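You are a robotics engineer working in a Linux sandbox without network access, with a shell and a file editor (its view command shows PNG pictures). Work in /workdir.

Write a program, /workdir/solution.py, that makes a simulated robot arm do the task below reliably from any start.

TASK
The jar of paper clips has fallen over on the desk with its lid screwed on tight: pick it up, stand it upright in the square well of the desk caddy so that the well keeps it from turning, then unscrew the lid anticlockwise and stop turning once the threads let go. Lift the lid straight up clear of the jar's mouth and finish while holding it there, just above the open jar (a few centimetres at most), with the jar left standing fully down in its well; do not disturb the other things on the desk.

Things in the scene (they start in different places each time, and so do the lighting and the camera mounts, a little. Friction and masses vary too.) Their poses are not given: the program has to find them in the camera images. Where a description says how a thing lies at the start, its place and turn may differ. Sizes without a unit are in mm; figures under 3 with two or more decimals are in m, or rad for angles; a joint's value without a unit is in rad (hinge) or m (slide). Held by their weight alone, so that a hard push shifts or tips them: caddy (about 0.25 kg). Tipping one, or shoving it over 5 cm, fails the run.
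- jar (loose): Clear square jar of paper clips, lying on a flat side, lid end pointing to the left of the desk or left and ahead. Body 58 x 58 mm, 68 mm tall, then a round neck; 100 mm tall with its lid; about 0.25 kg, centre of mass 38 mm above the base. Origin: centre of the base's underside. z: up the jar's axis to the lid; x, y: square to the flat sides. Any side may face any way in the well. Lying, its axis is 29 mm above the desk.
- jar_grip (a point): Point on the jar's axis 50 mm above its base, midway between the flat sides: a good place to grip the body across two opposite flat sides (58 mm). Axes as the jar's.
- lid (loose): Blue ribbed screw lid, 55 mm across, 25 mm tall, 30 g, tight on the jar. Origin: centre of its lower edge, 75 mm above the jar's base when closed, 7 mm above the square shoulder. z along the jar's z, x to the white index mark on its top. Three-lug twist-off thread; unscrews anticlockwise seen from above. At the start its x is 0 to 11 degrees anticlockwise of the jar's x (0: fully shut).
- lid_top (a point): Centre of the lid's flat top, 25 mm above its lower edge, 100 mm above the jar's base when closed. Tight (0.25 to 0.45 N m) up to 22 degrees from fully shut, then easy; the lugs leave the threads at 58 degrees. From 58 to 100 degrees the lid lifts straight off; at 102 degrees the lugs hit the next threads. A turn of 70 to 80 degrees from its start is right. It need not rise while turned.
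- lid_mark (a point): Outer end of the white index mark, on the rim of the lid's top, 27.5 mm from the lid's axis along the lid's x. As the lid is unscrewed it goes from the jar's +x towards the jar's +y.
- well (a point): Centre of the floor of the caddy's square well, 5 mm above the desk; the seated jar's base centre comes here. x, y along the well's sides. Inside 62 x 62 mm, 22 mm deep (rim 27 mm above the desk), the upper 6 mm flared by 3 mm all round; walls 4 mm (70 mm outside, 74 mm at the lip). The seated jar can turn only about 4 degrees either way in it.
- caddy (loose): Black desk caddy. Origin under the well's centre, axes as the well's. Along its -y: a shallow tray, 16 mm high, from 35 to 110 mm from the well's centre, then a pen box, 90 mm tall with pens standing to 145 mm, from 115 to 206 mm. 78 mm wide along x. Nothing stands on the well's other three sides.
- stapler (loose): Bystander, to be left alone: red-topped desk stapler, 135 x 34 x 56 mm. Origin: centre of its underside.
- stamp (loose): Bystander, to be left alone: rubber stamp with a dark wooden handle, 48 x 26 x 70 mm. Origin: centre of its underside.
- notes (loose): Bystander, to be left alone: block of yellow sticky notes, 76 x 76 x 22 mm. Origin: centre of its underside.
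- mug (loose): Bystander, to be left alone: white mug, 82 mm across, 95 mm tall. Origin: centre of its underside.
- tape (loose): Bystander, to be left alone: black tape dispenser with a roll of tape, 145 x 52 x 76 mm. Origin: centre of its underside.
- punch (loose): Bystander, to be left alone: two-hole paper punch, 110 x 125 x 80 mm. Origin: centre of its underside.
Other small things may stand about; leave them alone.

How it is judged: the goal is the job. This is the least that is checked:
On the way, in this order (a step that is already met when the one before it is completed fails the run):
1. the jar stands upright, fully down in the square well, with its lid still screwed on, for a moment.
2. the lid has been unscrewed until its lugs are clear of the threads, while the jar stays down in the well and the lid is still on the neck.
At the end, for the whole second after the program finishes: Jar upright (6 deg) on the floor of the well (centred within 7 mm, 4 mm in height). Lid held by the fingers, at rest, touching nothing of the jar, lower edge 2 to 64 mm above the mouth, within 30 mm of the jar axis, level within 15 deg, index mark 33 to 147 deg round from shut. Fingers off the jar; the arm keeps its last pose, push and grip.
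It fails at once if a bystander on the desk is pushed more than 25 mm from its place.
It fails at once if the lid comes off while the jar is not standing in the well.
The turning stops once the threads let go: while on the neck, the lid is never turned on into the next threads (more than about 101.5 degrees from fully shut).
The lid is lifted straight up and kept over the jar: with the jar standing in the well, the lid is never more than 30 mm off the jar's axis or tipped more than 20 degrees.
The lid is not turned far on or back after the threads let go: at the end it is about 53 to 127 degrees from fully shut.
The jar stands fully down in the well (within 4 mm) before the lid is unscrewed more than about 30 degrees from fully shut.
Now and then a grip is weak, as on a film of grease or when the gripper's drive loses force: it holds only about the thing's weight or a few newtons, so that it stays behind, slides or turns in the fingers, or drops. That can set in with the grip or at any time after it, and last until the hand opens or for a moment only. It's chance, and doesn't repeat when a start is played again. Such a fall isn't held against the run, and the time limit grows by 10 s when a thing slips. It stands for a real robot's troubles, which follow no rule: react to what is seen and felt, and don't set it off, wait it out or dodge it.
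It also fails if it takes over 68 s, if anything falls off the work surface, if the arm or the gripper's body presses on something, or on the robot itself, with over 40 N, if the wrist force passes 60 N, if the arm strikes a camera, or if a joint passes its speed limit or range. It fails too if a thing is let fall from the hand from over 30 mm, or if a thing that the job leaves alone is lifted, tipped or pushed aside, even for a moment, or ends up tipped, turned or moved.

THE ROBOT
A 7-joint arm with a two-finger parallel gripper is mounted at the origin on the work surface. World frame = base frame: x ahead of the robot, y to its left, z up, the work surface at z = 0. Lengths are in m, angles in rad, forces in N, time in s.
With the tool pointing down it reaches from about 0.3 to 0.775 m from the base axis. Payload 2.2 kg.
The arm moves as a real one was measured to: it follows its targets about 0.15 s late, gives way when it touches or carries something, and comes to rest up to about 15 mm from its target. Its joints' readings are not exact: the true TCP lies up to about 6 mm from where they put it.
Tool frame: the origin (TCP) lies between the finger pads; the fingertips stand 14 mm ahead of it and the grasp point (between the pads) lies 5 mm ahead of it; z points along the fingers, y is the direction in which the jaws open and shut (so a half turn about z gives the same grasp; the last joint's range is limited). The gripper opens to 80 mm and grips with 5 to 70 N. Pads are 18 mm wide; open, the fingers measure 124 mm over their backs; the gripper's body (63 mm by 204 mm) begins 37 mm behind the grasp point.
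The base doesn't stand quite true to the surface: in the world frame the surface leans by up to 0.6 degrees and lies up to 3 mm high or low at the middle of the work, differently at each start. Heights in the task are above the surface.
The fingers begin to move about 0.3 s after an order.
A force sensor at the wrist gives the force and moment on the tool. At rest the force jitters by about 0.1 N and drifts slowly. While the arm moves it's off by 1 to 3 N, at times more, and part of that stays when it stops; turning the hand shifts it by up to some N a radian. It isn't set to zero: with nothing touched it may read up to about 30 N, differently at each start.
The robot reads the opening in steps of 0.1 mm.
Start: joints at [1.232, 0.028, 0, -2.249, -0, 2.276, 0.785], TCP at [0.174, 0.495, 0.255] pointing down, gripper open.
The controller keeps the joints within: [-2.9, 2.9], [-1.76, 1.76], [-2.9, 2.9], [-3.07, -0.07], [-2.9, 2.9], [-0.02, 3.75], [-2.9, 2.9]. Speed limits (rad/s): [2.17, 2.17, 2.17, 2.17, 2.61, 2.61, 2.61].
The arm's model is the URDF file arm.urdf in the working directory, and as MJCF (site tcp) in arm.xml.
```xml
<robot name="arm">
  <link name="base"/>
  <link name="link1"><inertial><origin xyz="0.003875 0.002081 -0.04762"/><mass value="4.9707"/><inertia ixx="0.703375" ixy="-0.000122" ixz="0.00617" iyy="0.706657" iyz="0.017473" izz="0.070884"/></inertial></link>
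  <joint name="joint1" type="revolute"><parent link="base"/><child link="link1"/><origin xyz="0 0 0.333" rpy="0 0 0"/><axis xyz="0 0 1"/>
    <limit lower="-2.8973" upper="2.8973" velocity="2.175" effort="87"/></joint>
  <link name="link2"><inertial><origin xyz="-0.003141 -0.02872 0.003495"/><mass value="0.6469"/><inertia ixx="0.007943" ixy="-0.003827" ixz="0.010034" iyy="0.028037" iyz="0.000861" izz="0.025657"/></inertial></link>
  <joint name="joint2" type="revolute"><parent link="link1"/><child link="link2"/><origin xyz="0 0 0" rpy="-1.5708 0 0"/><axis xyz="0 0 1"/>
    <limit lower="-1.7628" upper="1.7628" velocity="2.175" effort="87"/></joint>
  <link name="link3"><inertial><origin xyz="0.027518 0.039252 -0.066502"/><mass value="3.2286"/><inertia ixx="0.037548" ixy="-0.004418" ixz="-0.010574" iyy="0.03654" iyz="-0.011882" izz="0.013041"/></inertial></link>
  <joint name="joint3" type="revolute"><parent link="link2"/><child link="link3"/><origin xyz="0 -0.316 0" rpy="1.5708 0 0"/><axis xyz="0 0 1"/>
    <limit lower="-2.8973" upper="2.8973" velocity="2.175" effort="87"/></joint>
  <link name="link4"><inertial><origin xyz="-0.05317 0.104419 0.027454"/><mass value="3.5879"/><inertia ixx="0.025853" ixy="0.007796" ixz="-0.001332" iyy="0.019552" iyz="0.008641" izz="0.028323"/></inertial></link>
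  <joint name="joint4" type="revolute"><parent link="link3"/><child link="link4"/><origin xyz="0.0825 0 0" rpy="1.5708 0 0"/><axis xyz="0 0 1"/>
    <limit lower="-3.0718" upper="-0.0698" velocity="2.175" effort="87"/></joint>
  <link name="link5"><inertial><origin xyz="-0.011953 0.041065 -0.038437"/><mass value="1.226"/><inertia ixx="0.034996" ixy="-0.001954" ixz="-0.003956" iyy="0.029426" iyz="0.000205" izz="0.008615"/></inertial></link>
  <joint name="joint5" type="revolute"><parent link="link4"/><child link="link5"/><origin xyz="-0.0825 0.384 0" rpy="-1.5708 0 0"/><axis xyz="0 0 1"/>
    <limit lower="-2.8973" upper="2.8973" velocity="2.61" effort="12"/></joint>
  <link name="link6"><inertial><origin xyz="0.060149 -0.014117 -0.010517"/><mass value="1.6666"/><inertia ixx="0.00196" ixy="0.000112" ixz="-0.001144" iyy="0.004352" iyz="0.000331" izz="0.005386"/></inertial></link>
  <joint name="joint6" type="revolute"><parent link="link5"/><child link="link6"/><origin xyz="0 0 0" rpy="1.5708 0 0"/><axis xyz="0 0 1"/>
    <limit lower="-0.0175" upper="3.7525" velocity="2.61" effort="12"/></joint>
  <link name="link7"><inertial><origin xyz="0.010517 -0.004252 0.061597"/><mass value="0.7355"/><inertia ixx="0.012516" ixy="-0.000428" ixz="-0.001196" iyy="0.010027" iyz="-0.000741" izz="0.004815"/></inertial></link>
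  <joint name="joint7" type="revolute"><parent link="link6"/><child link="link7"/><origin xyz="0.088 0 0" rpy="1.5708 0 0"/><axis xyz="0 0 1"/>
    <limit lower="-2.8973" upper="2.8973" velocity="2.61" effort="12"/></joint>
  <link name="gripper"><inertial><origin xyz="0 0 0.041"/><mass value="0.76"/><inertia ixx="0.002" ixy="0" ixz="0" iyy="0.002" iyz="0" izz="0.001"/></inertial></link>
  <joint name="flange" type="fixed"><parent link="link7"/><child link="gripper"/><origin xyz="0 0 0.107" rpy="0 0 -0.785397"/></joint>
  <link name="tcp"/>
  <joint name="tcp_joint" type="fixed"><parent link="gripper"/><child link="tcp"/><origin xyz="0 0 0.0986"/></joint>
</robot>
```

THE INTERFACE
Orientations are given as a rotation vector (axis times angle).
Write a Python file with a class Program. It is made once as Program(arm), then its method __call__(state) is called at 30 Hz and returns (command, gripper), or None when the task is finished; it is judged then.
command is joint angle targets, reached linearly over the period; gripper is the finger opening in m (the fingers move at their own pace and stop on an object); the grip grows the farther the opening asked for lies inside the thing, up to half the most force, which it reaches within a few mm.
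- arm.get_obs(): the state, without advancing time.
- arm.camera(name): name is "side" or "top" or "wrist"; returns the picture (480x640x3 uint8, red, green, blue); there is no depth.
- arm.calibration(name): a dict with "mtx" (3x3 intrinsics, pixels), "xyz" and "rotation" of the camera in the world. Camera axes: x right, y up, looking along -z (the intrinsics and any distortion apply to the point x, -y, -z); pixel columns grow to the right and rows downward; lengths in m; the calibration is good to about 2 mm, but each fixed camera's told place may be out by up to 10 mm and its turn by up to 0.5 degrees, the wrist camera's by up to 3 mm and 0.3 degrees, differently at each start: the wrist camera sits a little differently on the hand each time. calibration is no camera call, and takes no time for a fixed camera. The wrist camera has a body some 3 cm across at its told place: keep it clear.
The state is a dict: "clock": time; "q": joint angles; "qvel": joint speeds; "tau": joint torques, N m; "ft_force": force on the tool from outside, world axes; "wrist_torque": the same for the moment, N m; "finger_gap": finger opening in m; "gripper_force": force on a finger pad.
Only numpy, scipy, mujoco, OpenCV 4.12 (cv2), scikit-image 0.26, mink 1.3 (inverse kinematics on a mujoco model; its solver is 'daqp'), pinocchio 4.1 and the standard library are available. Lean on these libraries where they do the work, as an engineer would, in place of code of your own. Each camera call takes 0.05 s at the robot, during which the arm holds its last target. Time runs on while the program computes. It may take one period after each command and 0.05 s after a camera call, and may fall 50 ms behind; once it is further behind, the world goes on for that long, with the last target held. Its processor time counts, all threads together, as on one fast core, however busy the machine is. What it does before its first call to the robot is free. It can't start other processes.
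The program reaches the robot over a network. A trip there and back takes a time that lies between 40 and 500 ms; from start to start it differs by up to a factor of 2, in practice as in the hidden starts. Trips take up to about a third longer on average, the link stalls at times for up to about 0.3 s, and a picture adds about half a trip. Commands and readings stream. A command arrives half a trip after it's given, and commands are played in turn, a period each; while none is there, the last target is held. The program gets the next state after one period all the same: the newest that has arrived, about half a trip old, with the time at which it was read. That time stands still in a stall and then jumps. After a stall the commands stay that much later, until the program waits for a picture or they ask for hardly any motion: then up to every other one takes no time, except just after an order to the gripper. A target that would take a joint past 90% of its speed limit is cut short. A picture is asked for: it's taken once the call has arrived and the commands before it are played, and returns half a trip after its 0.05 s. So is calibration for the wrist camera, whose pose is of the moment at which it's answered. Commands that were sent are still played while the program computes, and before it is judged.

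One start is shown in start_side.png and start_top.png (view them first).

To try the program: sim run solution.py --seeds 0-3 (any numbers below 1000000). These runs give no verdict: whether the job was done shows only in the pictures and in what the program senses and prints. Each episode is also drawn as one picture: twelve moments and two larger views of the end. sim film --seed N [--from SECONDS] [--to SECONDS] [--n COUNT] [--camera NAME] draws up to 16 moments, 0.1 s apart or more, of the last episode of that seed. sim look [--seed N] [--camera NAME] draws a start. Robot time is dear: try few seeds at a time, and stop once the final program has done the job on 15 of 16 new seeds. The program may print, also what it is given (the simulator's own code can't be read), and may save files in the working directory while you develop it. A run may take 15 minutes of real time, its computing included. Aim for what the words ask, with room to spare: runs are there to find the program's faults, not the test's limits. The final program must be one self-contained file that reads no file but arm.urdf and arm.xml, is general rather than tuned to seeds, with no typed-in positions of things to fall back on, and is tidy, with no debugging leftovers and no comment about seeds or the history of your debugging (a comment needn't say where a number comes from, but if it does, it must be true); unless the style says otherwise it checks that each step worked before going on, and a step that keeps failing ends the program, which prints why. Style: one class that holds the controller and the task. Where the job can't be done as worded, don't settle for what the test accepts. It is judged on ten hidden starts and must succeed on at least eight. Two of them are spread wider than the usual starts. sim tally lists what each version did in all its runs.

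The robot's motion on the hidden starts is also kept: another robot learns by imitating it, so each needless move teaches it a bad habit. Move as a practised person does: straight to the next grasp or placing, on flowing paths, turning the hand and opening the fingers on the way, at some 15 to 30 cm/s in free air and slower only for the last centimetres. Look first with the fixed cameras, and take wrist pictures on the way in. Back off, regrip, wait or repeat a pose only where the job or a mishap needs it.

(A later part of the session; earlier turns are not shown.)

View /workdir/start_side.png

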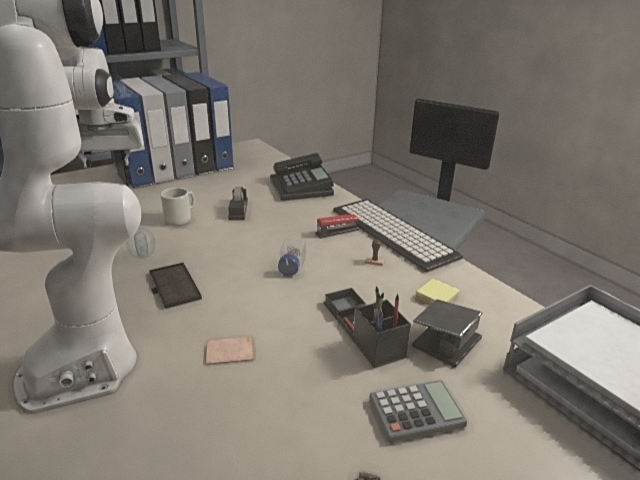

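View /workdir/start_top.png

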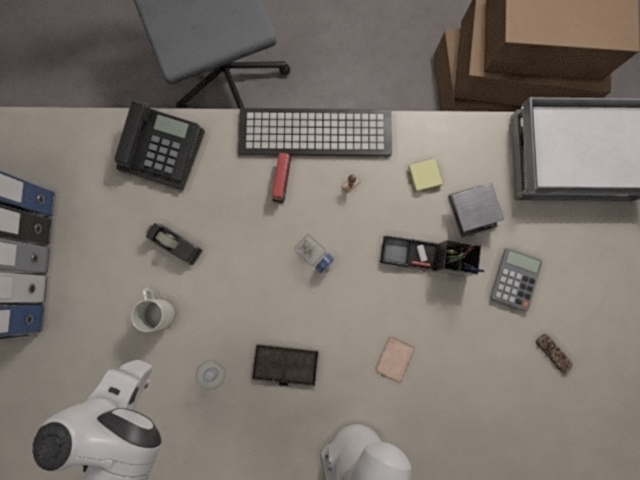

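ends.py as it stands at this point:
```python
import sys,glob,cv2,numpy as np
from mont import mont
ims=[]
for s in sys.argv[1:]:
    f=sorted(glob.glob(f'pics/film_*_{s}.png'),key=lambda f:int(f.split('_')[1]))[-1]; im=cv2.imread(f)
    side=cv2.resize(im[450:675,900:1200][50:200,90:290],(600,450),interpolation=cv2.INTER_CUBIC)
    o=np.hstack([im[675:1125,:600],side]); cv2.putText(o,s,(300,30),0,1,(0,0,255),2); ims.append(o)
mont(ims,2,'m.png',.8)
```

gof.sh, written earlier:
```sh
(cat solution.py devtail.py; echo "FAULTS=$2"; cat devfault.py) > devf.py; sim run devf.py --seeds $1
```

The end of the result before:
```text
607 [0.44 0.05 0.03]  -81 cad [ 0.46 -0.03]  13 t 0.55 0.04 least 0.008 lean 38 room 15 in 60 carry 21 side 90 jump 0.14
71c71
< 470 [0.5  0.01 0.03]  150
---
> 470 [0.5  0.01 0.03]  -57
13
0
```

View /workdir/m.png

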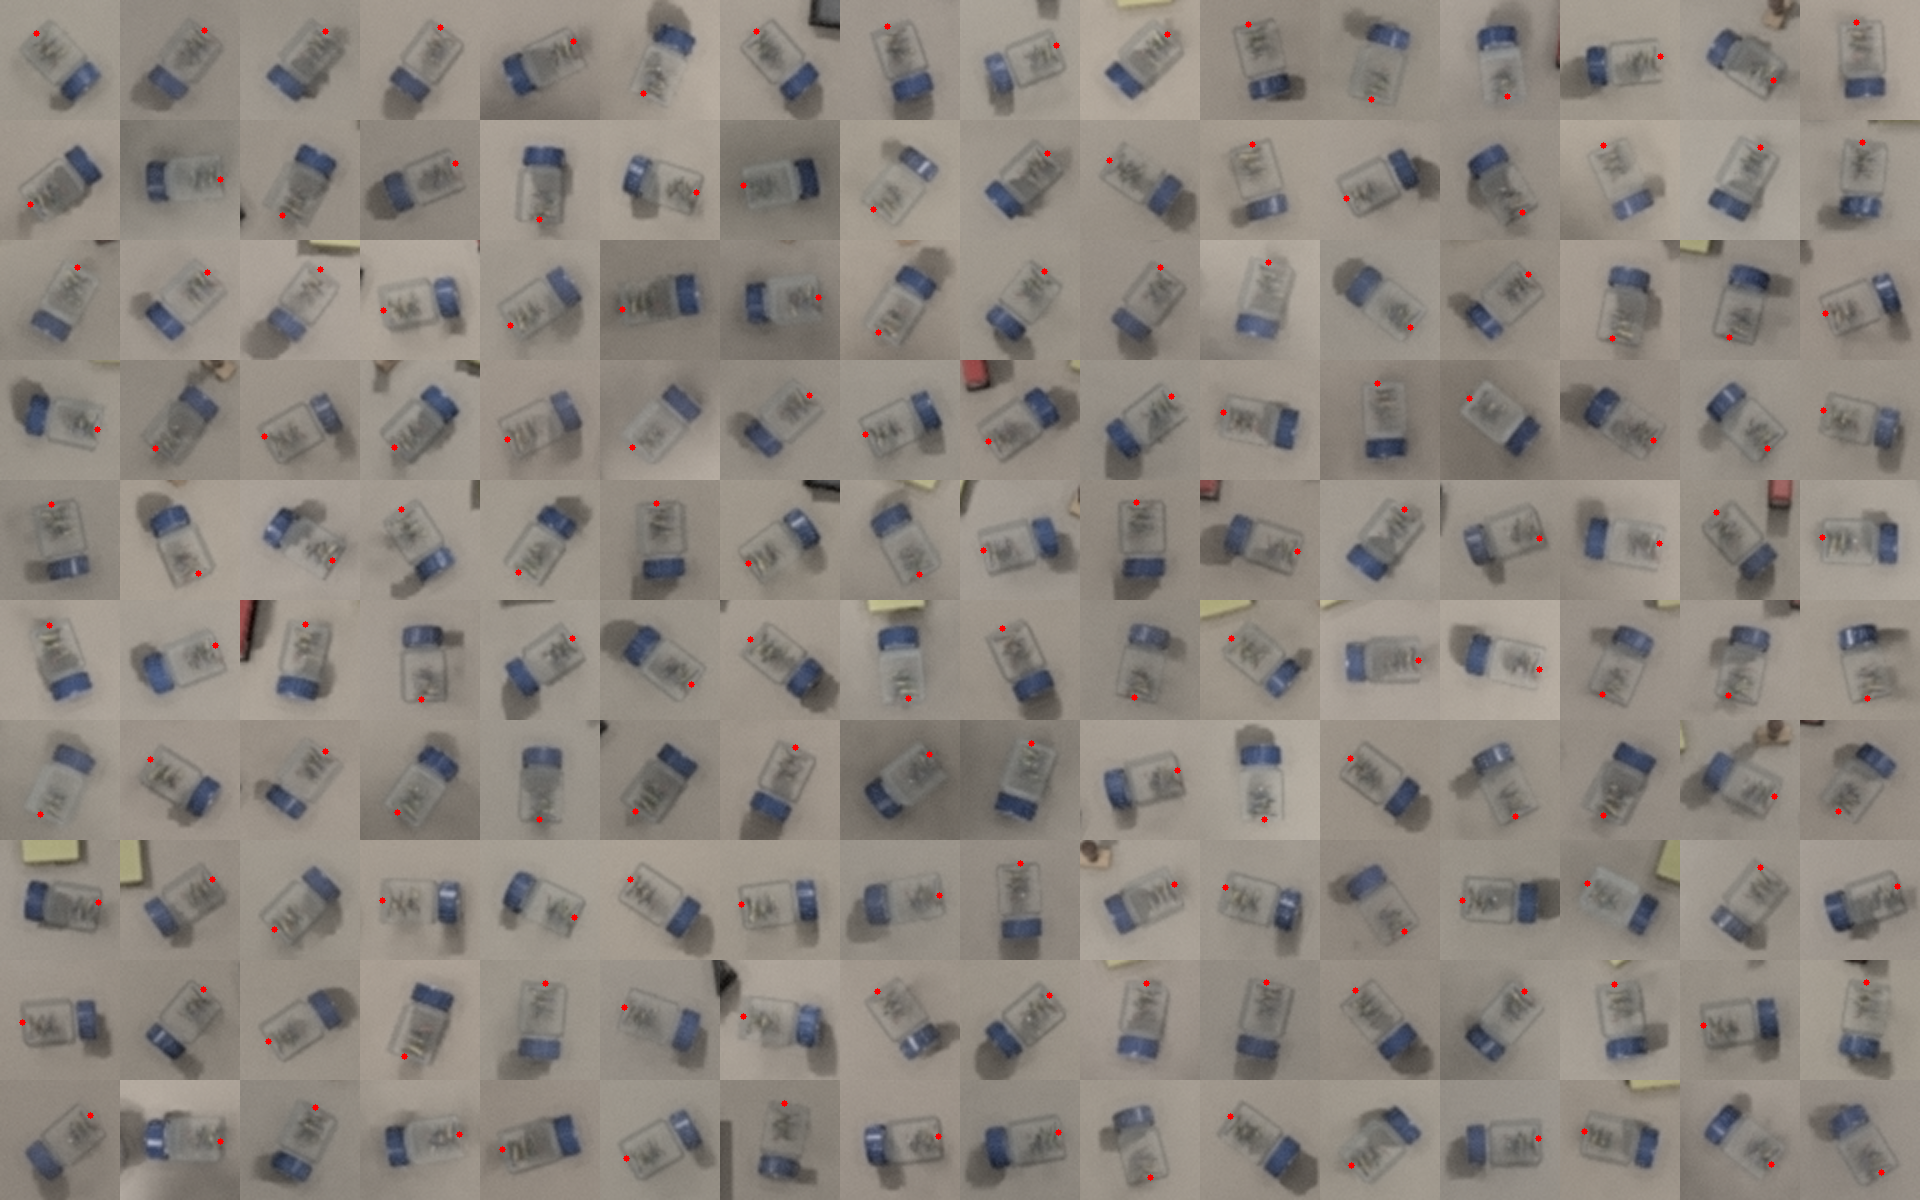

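```bash
cd /workdir && sh gof.sh 24 "[('carry.follow',0,1.6,0.0002),('carry.follow',0.3,0.5,0.0003)]" | grep -v "^       " | cut -c1-150
```

```text
seed 24: ran (23.18 s, 1.46 s of it while the program computed)
  peaks (forces smoothed over 0.04 s; joint_speed as a share of its limit): {'wrist_N': 9.74, 'joint_speed': 0.68}
  printed:
    plan [457.5 111.9  29. ] lean 45 roll -12 room 27 
    3.8 pic1 err [ 0.2 -0.3  0.5] v 0.002
    5.2 grip True 55.9 mm 35 N err [0.2 0.3 0.3]
    5.2 FAULT ('carry.follow', 0, 1.6, 0.0002)
    6.8 pic2 err [ 1.7  0.1 -1.4] v 0.018
    The grip on the jar has given way.
    plan [450.7 140.3  87.5] lean 45 roll 0 room 90 
    10.0 pic3 err [-0.3 -0.4  0.1] v 0.002
    11.5 grip True 54.8 mm 35 N err [-0.4  0.3  0. ]
    11.7 FAULT ('carry.follow', 0.3, 0.5, 0.0003)
    12.8 pic4 err [ 1.1 -1.3 -1.5] v 0.001
    16.6 pic5 err [ 1.1 -0.3 -1. ] v 0.006
    18.0 grip True 54.8 mm 35 N err [0.7 0.1 0.3]
    20.3 pic6 err [ 0.7 -1.4 -0.1] v 0.007
    21.7 pic7 err [-0.7 -0.4 -2.3] v 0.005
    The lid is turned 79 degrees from shut and held above the open jar.
    id 2665
seed 24 drawn, picture: /workdir/pics/film_59_24.png
1 run
```

```bash
cd /workdir && sim run solution.py --seeds 700-707 | grep -v "drawn\|printed"; sed -i 's/mont(ims,2,.m.png.,.8)/mont(ims,2,"m.png",.7)/' ends.py; python ends.py 700 701 702 703 704 705 706 707; sim tally | tail -1
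```

View /workdir/m.png

```text
seed 700: ran (18.09 s, 1.23 s of it while the program computed)
  peaks (forces smoothed over 0.04 s; joint_speed as a share of its limit): {'wrist_N': 6.32, 'joint_speed': 0.67}
    The lid is turned 80 degrees from shut and held above the open jar.
seed 701: ran (17.83 s, 1.27 s of it while the program computed)
  peaks (forces smoothed over 0.04 s; joint_speed as a share of its limit): {'wrist_N': 6.36, 'joint_speed': 0.65}
    The lid is turned 81 degrees from shut and held above the open jar.
seed 702: ran (18.25 s, 1.23 s of it while the program computed)
  peaks (forces smoothed over 0.04 s; joint_speed as a share of its limit): {'wrist_N': 7.24, 'joint_speed': 0.67}
    The lid is turned 78 degrees from shut and held above the open jar.
seed 703: ran (17.62 s, 1.18 s of it while the program computed)
  peaks (forces smoothed over 0.04 s; joint_speed as a share of its limit): {'wrist_N': 7.71, 'joint_speed': 0.68}
    The lid is turned 80 degrees from shut and held above the open jar.
seed 704: ran (18.05 s, 1.15 s of it while the program computed)
  peaks (forces smoothed over 0.04 s; joint_speed as a share of its limit): {'wrist_N': 8.26, 'joint_speed': 0.68}
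    The lid is turned 79 degrees from shut and held above the open jar.
seed 705: ran (18.94 s, 1.34 s of it while the program computed)
  peaks (forces smoothed over 0.04 s; joint_speed as a share of its limit): {'wrist_N': 9.89, 'joint_speed': 0.68}
    The lid is turned 79 degrees from shut and held above the open jar.
seed 706: ran (19.37 s, 1.3 s of it while the program computed)
  peaks (forces smoothed over 0.04 s; joint_speed as a share of its limit): {'wrist_N': 6.38, 'joint_speed': 0.68}
    The lid is turned 80 degrees from shut and held above the open jar.
seed 707: ran (27.32 s, 2.0 s of it while the program computed)
  peaks (forces smoothed over 0.04 s; joint_speed as a share of its limit): {'wrist_N': 7.05, 'joint_speed': 0.59}
    The lid is turned 78 degrees from shut and held above the open jar.
8 run
version 25, solution.py as it stands: 8 runs, on seeds 700-707; peak wrist force 10 N, highest fall 0 mm, largest shift of a thing to be left alone 0 mm
```

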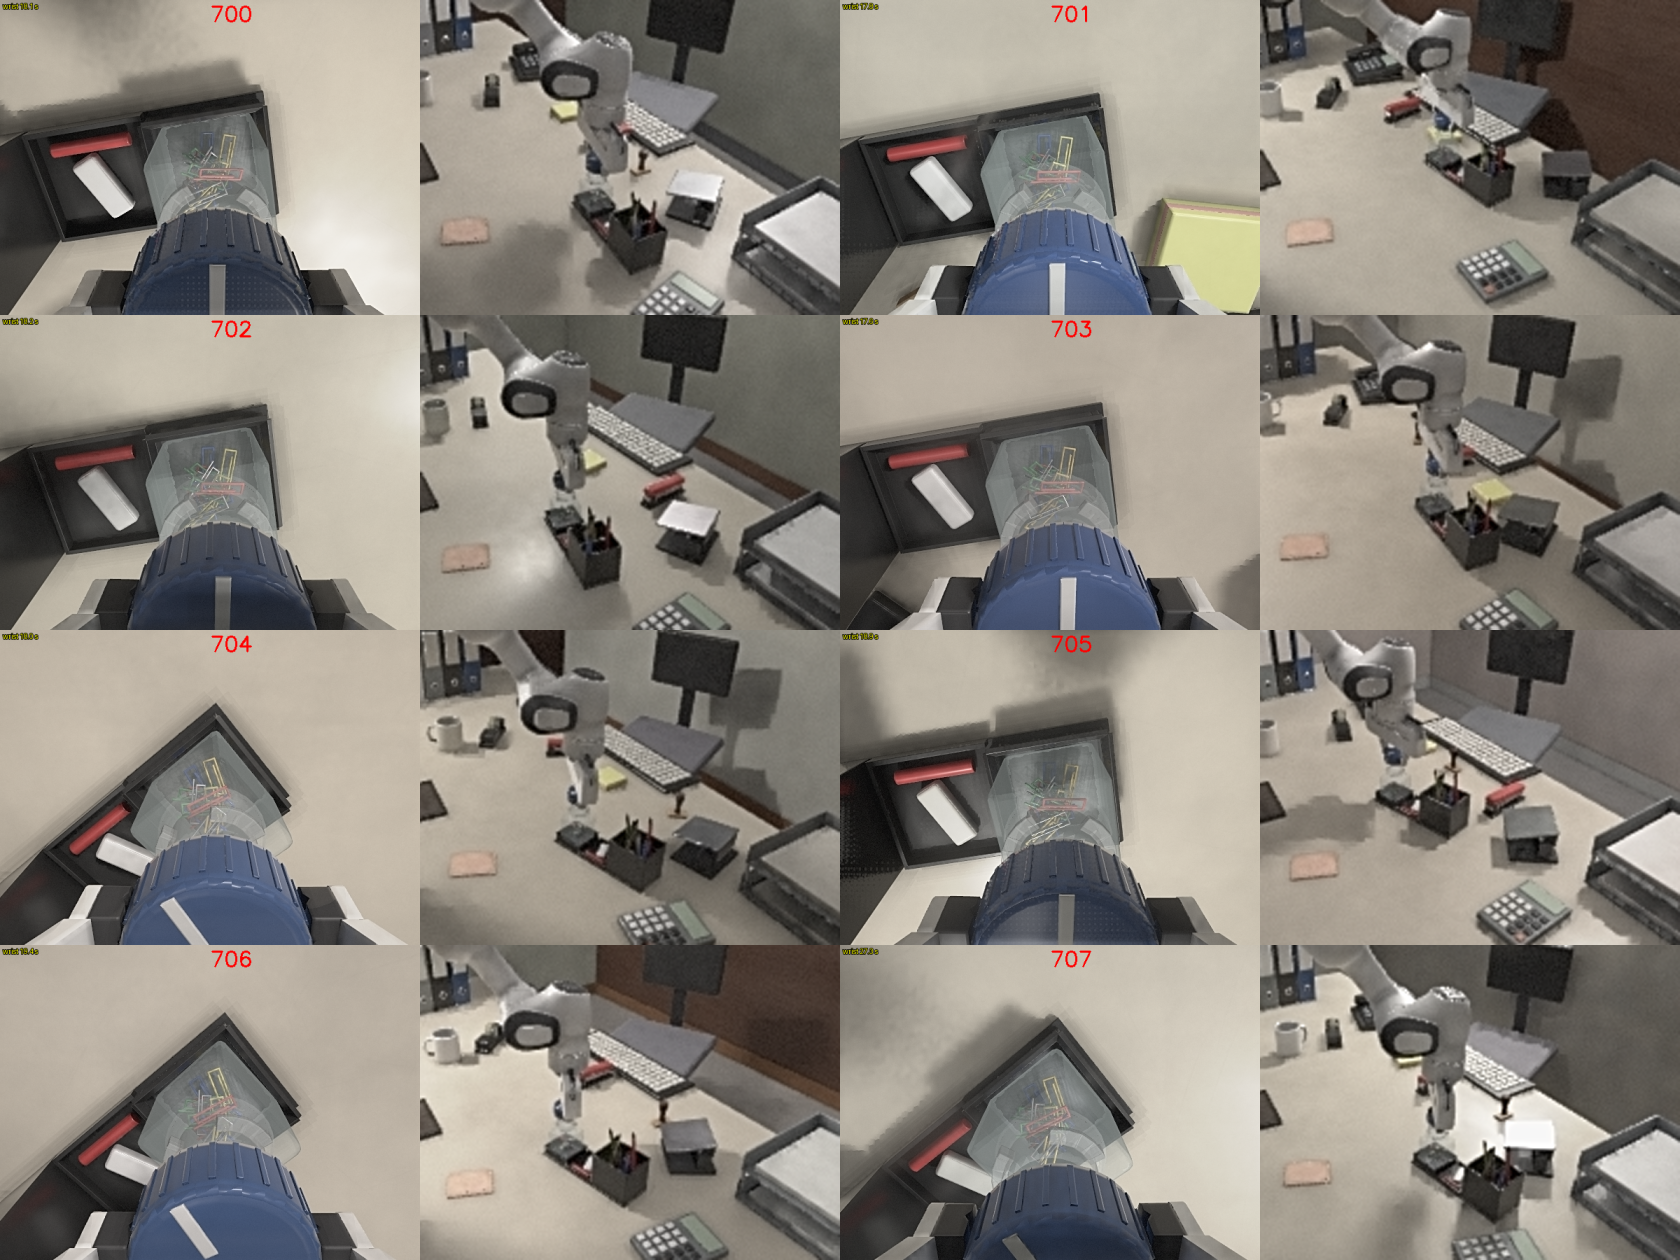

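```bash
cd /workdir && python - <<'E'
import subprocess,cv2,numpy as np
rows=[]
for s,a,b in ((706,13.5,19.2),(707,2,22)):
    o=subprocess.run(f'sim film --seed {s} --from {a} --to {b} --n 12 --camera wrist',shell=True,capture_output=True,text=True).stdout
    im=cv2.imread(o.split()[-1]); h,w=im.shape[:2]
    t=[im[r*225:(r+1)*225,c*300:(c+1)*300] for r in range(h//225) for c in range(w//300)][:12]
    rows+=[np.hstack(t[:6]),np.hstack(t[6:])]
cv2.imwrite('m1.png',np.vstack(rows))
E
sim run solution.py --seeds 708-715 | grep -v "drawn\|printed"; python ends.py 708 709 710 711 712 713 714 715; sim tally | tail -1
```

View /workdir/m1.png

View /workdir/m.png

```text
seed 708: ran (21.47 s, 1.2 s of it while the program computed)
  peaks (forces smoothed over 0.04 s; joint_speed as a share of its limit): {'wrist_N': 5.66, 'joint_speed': 0.69}
    The grip on the lid has given way.
    The lid is turned 80 degrees from shut and held above the open jar.
seed 709: ran (17.46 s, 1.23 s of it while the program computed)
  peaks (forces smoothed over 0.04 s; joint_speed as a share of its limit): {'wrist_N': 7.17, 'joint_speed': 0.69}
    The lid is turned 79 degrees from shut and held above the open jar.
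seed 710: ran (21.87 s, 1.25 s of it while the program computed)
  peaks (forces smoothed over 0.04 s; joint_speed as a share of its limit): {'wrist_N': 14.05, 'joint_speed': 0.69}
    The grip on the jar has given way.
    The lid is turned 79 degrees from shut and held above the open jar.
seed 711: ran (18.64 s, 1.72 s of it while the program computed)
  peaks (forces smoothed over 0.04 s; joint_speed as a share of its limit): {'wrist_N': 11.68, 'joint_speed': 0.69}
    The lid is turned 81 degrees from shut and held above the open jar.
seed 712: ran (24.09 s, 1.26 s of it while the program computed)
  peaks (forces smoothed over 0.04 s; joint_speed as a share of its limit): {'wrist_N': 7.5, 'joint_speed': 0.68}
    The lid is turned 79 degrees from shut and held above the open jar.
seed 713: ran (18.3 s, 1.23 s of it while the program computed)
  peaks (forces smoothed over 0.04 s; joint_speed as a share of its limit): {'wrist_N': 7.3, 'joint_speed': 0.68}
    The lid is turned 80 degrees from shut and held above the open jar.
seed 714: ran (17.88 s, 1.2 s of it while the program computed)
  peaks (forces smoothed over 0.04 s; joint_speed as a share of its limit): {'wrist_N': 7.43, 'joint_speed': 0.67}
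    The lid is turned 81 degrees from shut and held above the open jar.
seed 715: ran (19.28 s, 1.23 s of it while the program computed)
  peaks (forces smoothed over 0.04 s; joint_speed as a share of its limit): {'wrist_N': 7.76, 'joint_speed': 0.68}
    The lid is turned 80 degrees from shut and held above the open jar.
8 run
version 25, solution.py as it stands: 16 runs, on seeds 700-715; peak wrist force 14 N, highest fall 1 mm, largest shift of a thing to be left alone 0 mm
```

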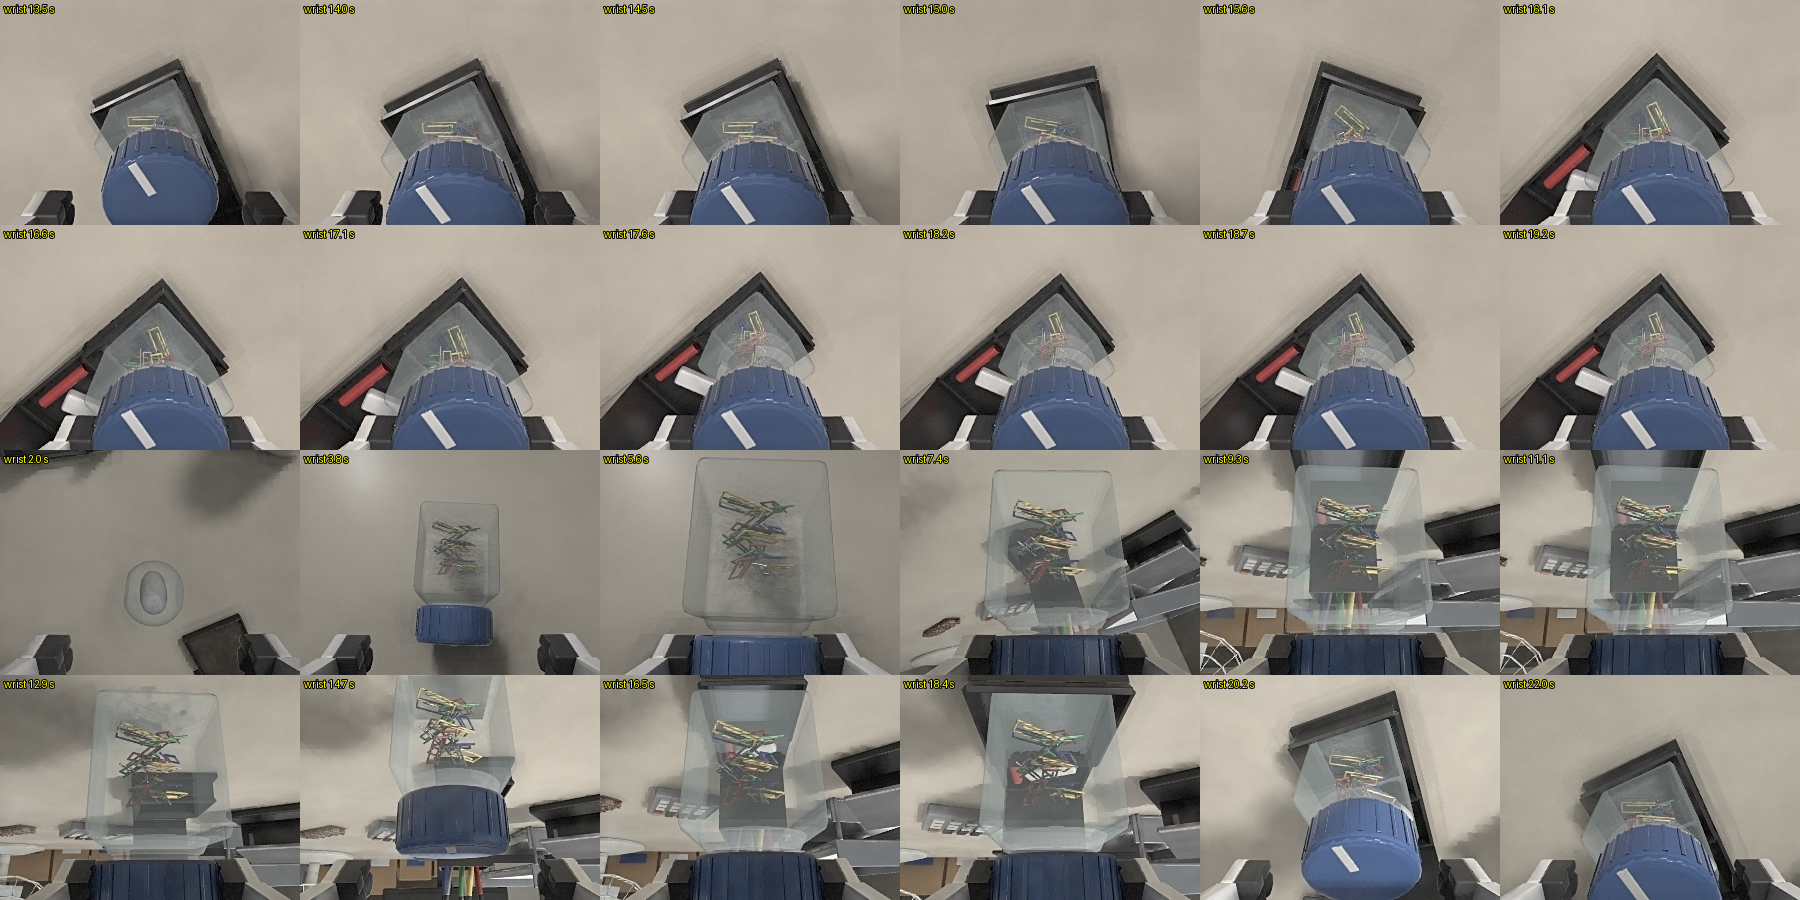

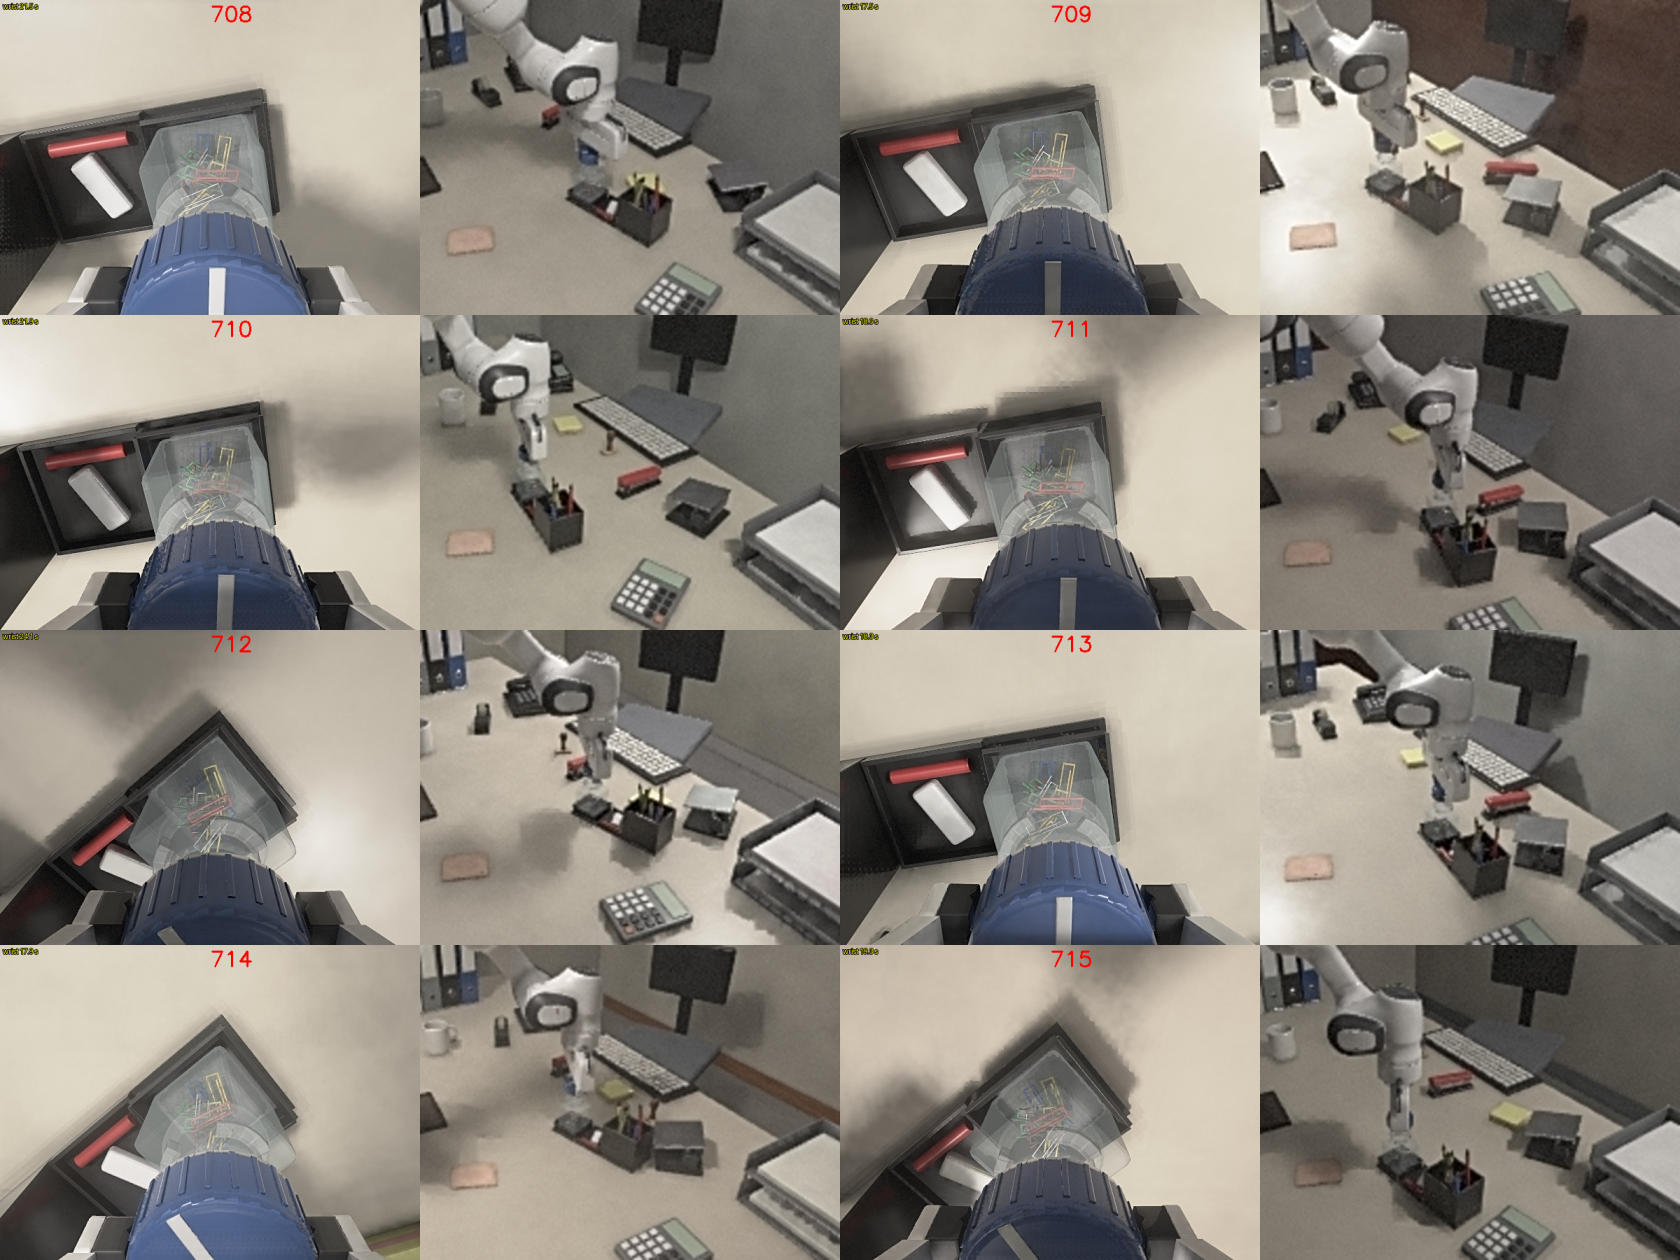

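```bash
cd /workdir && python - <<'E'
import subprocess,cv2,numpy as np
rows=[]
for s,a,b in ((710,4,15),(712,3,18)):
    o=subprocess.run(f'sim film --seed {s} --from {a} --to {b} --n 12 --camera wrist',shell=True,capture_output=True,text=True).stdout
    im=cv2.imread(o.split()[-1]); h,w=im.shape[:2]
    t=[im[r*225:(r+1)*225,c*300:(c+1)*300] for r in range(h//225) for c in range(w//300)][:12]
    rows+=[np.hstack(t[:6]),np.hstack(t[6:])]
cv2.imwrite('m1.png',np.vstack(rows))
E
grep -n -i "seed\|debug\|open(\|pickle\|todo" solution.py; sim tally | tail -1
```

View /workdir/m1.png

```text
578:    def ik(self, hand, seed):
581:        self.config.update(seed)
596:        seeds = [q_from]
600:            seeds += [np.array([bearing - swivel, 0.6, swivel, -2, 0, 2.5, end]) for end in ends]
602:            seeds += [np.array([bearing, 0.5, 0, -2.3, q5, 2.6, wrap(seeds[1][6] - q5)]) for q5 in (-2.2, 2.2)]
603:        options = [self.ik(hand, seed) for seed in seeds]
version 25, solution.py as it stands: 16 runs, on seeds 700-715; peak wrist force 14 N, highest fall 1 mm, largest shift of a thing to be left alone 0 mm
```

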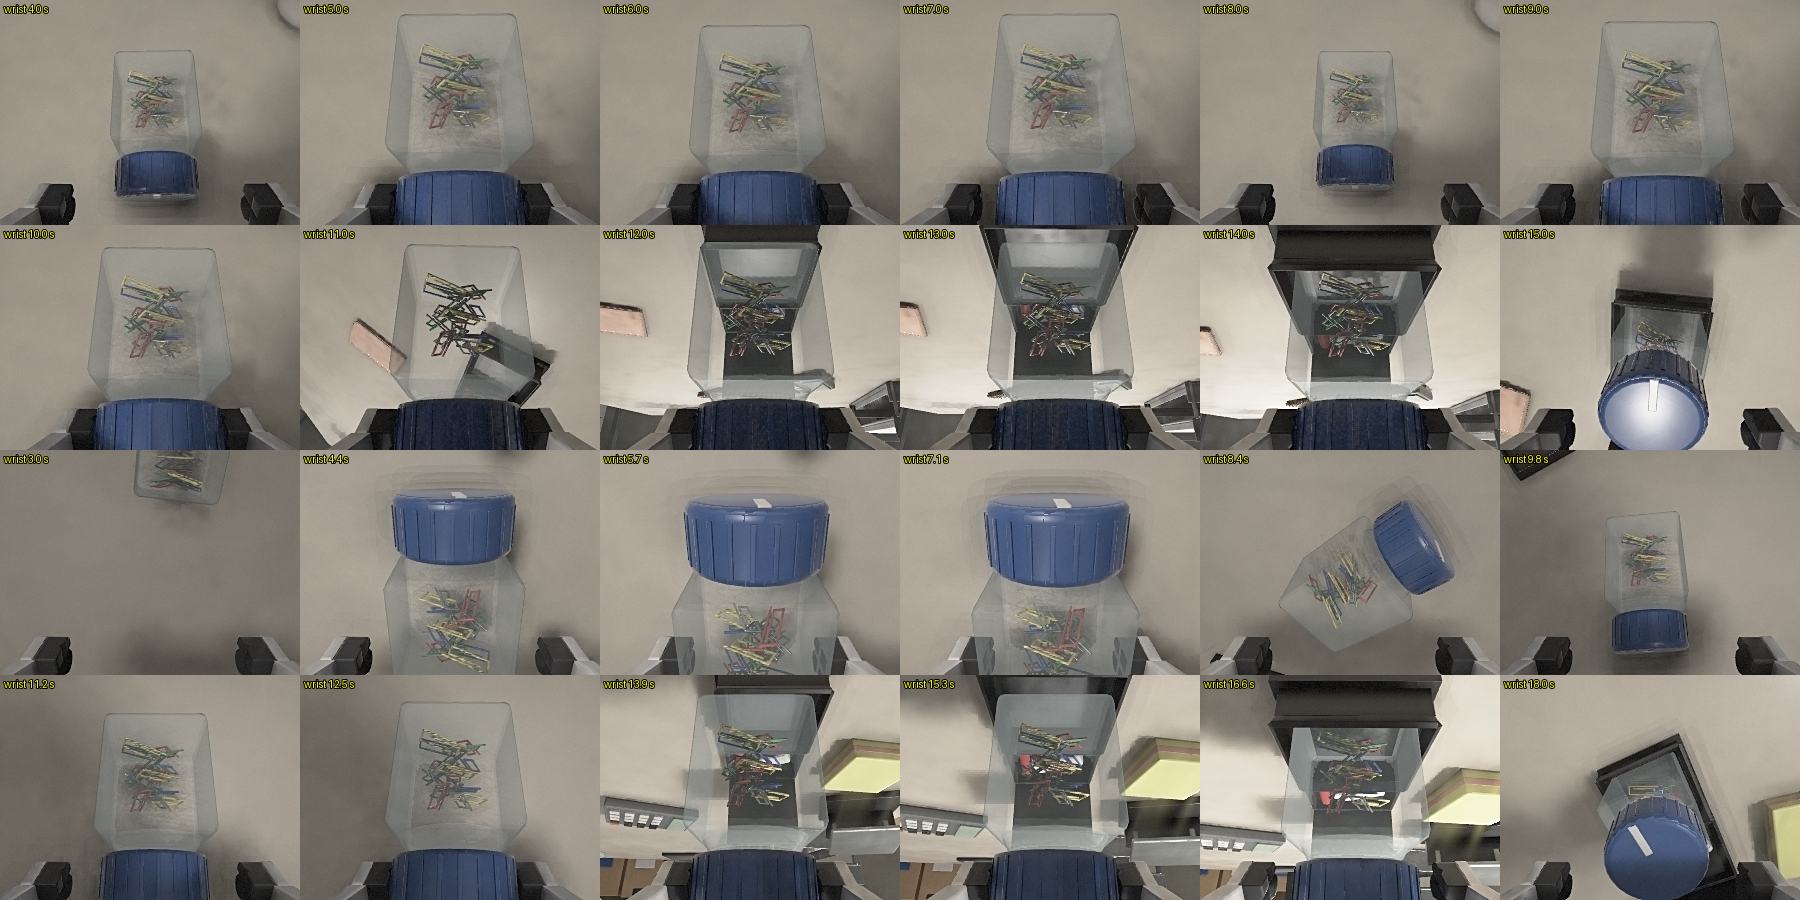

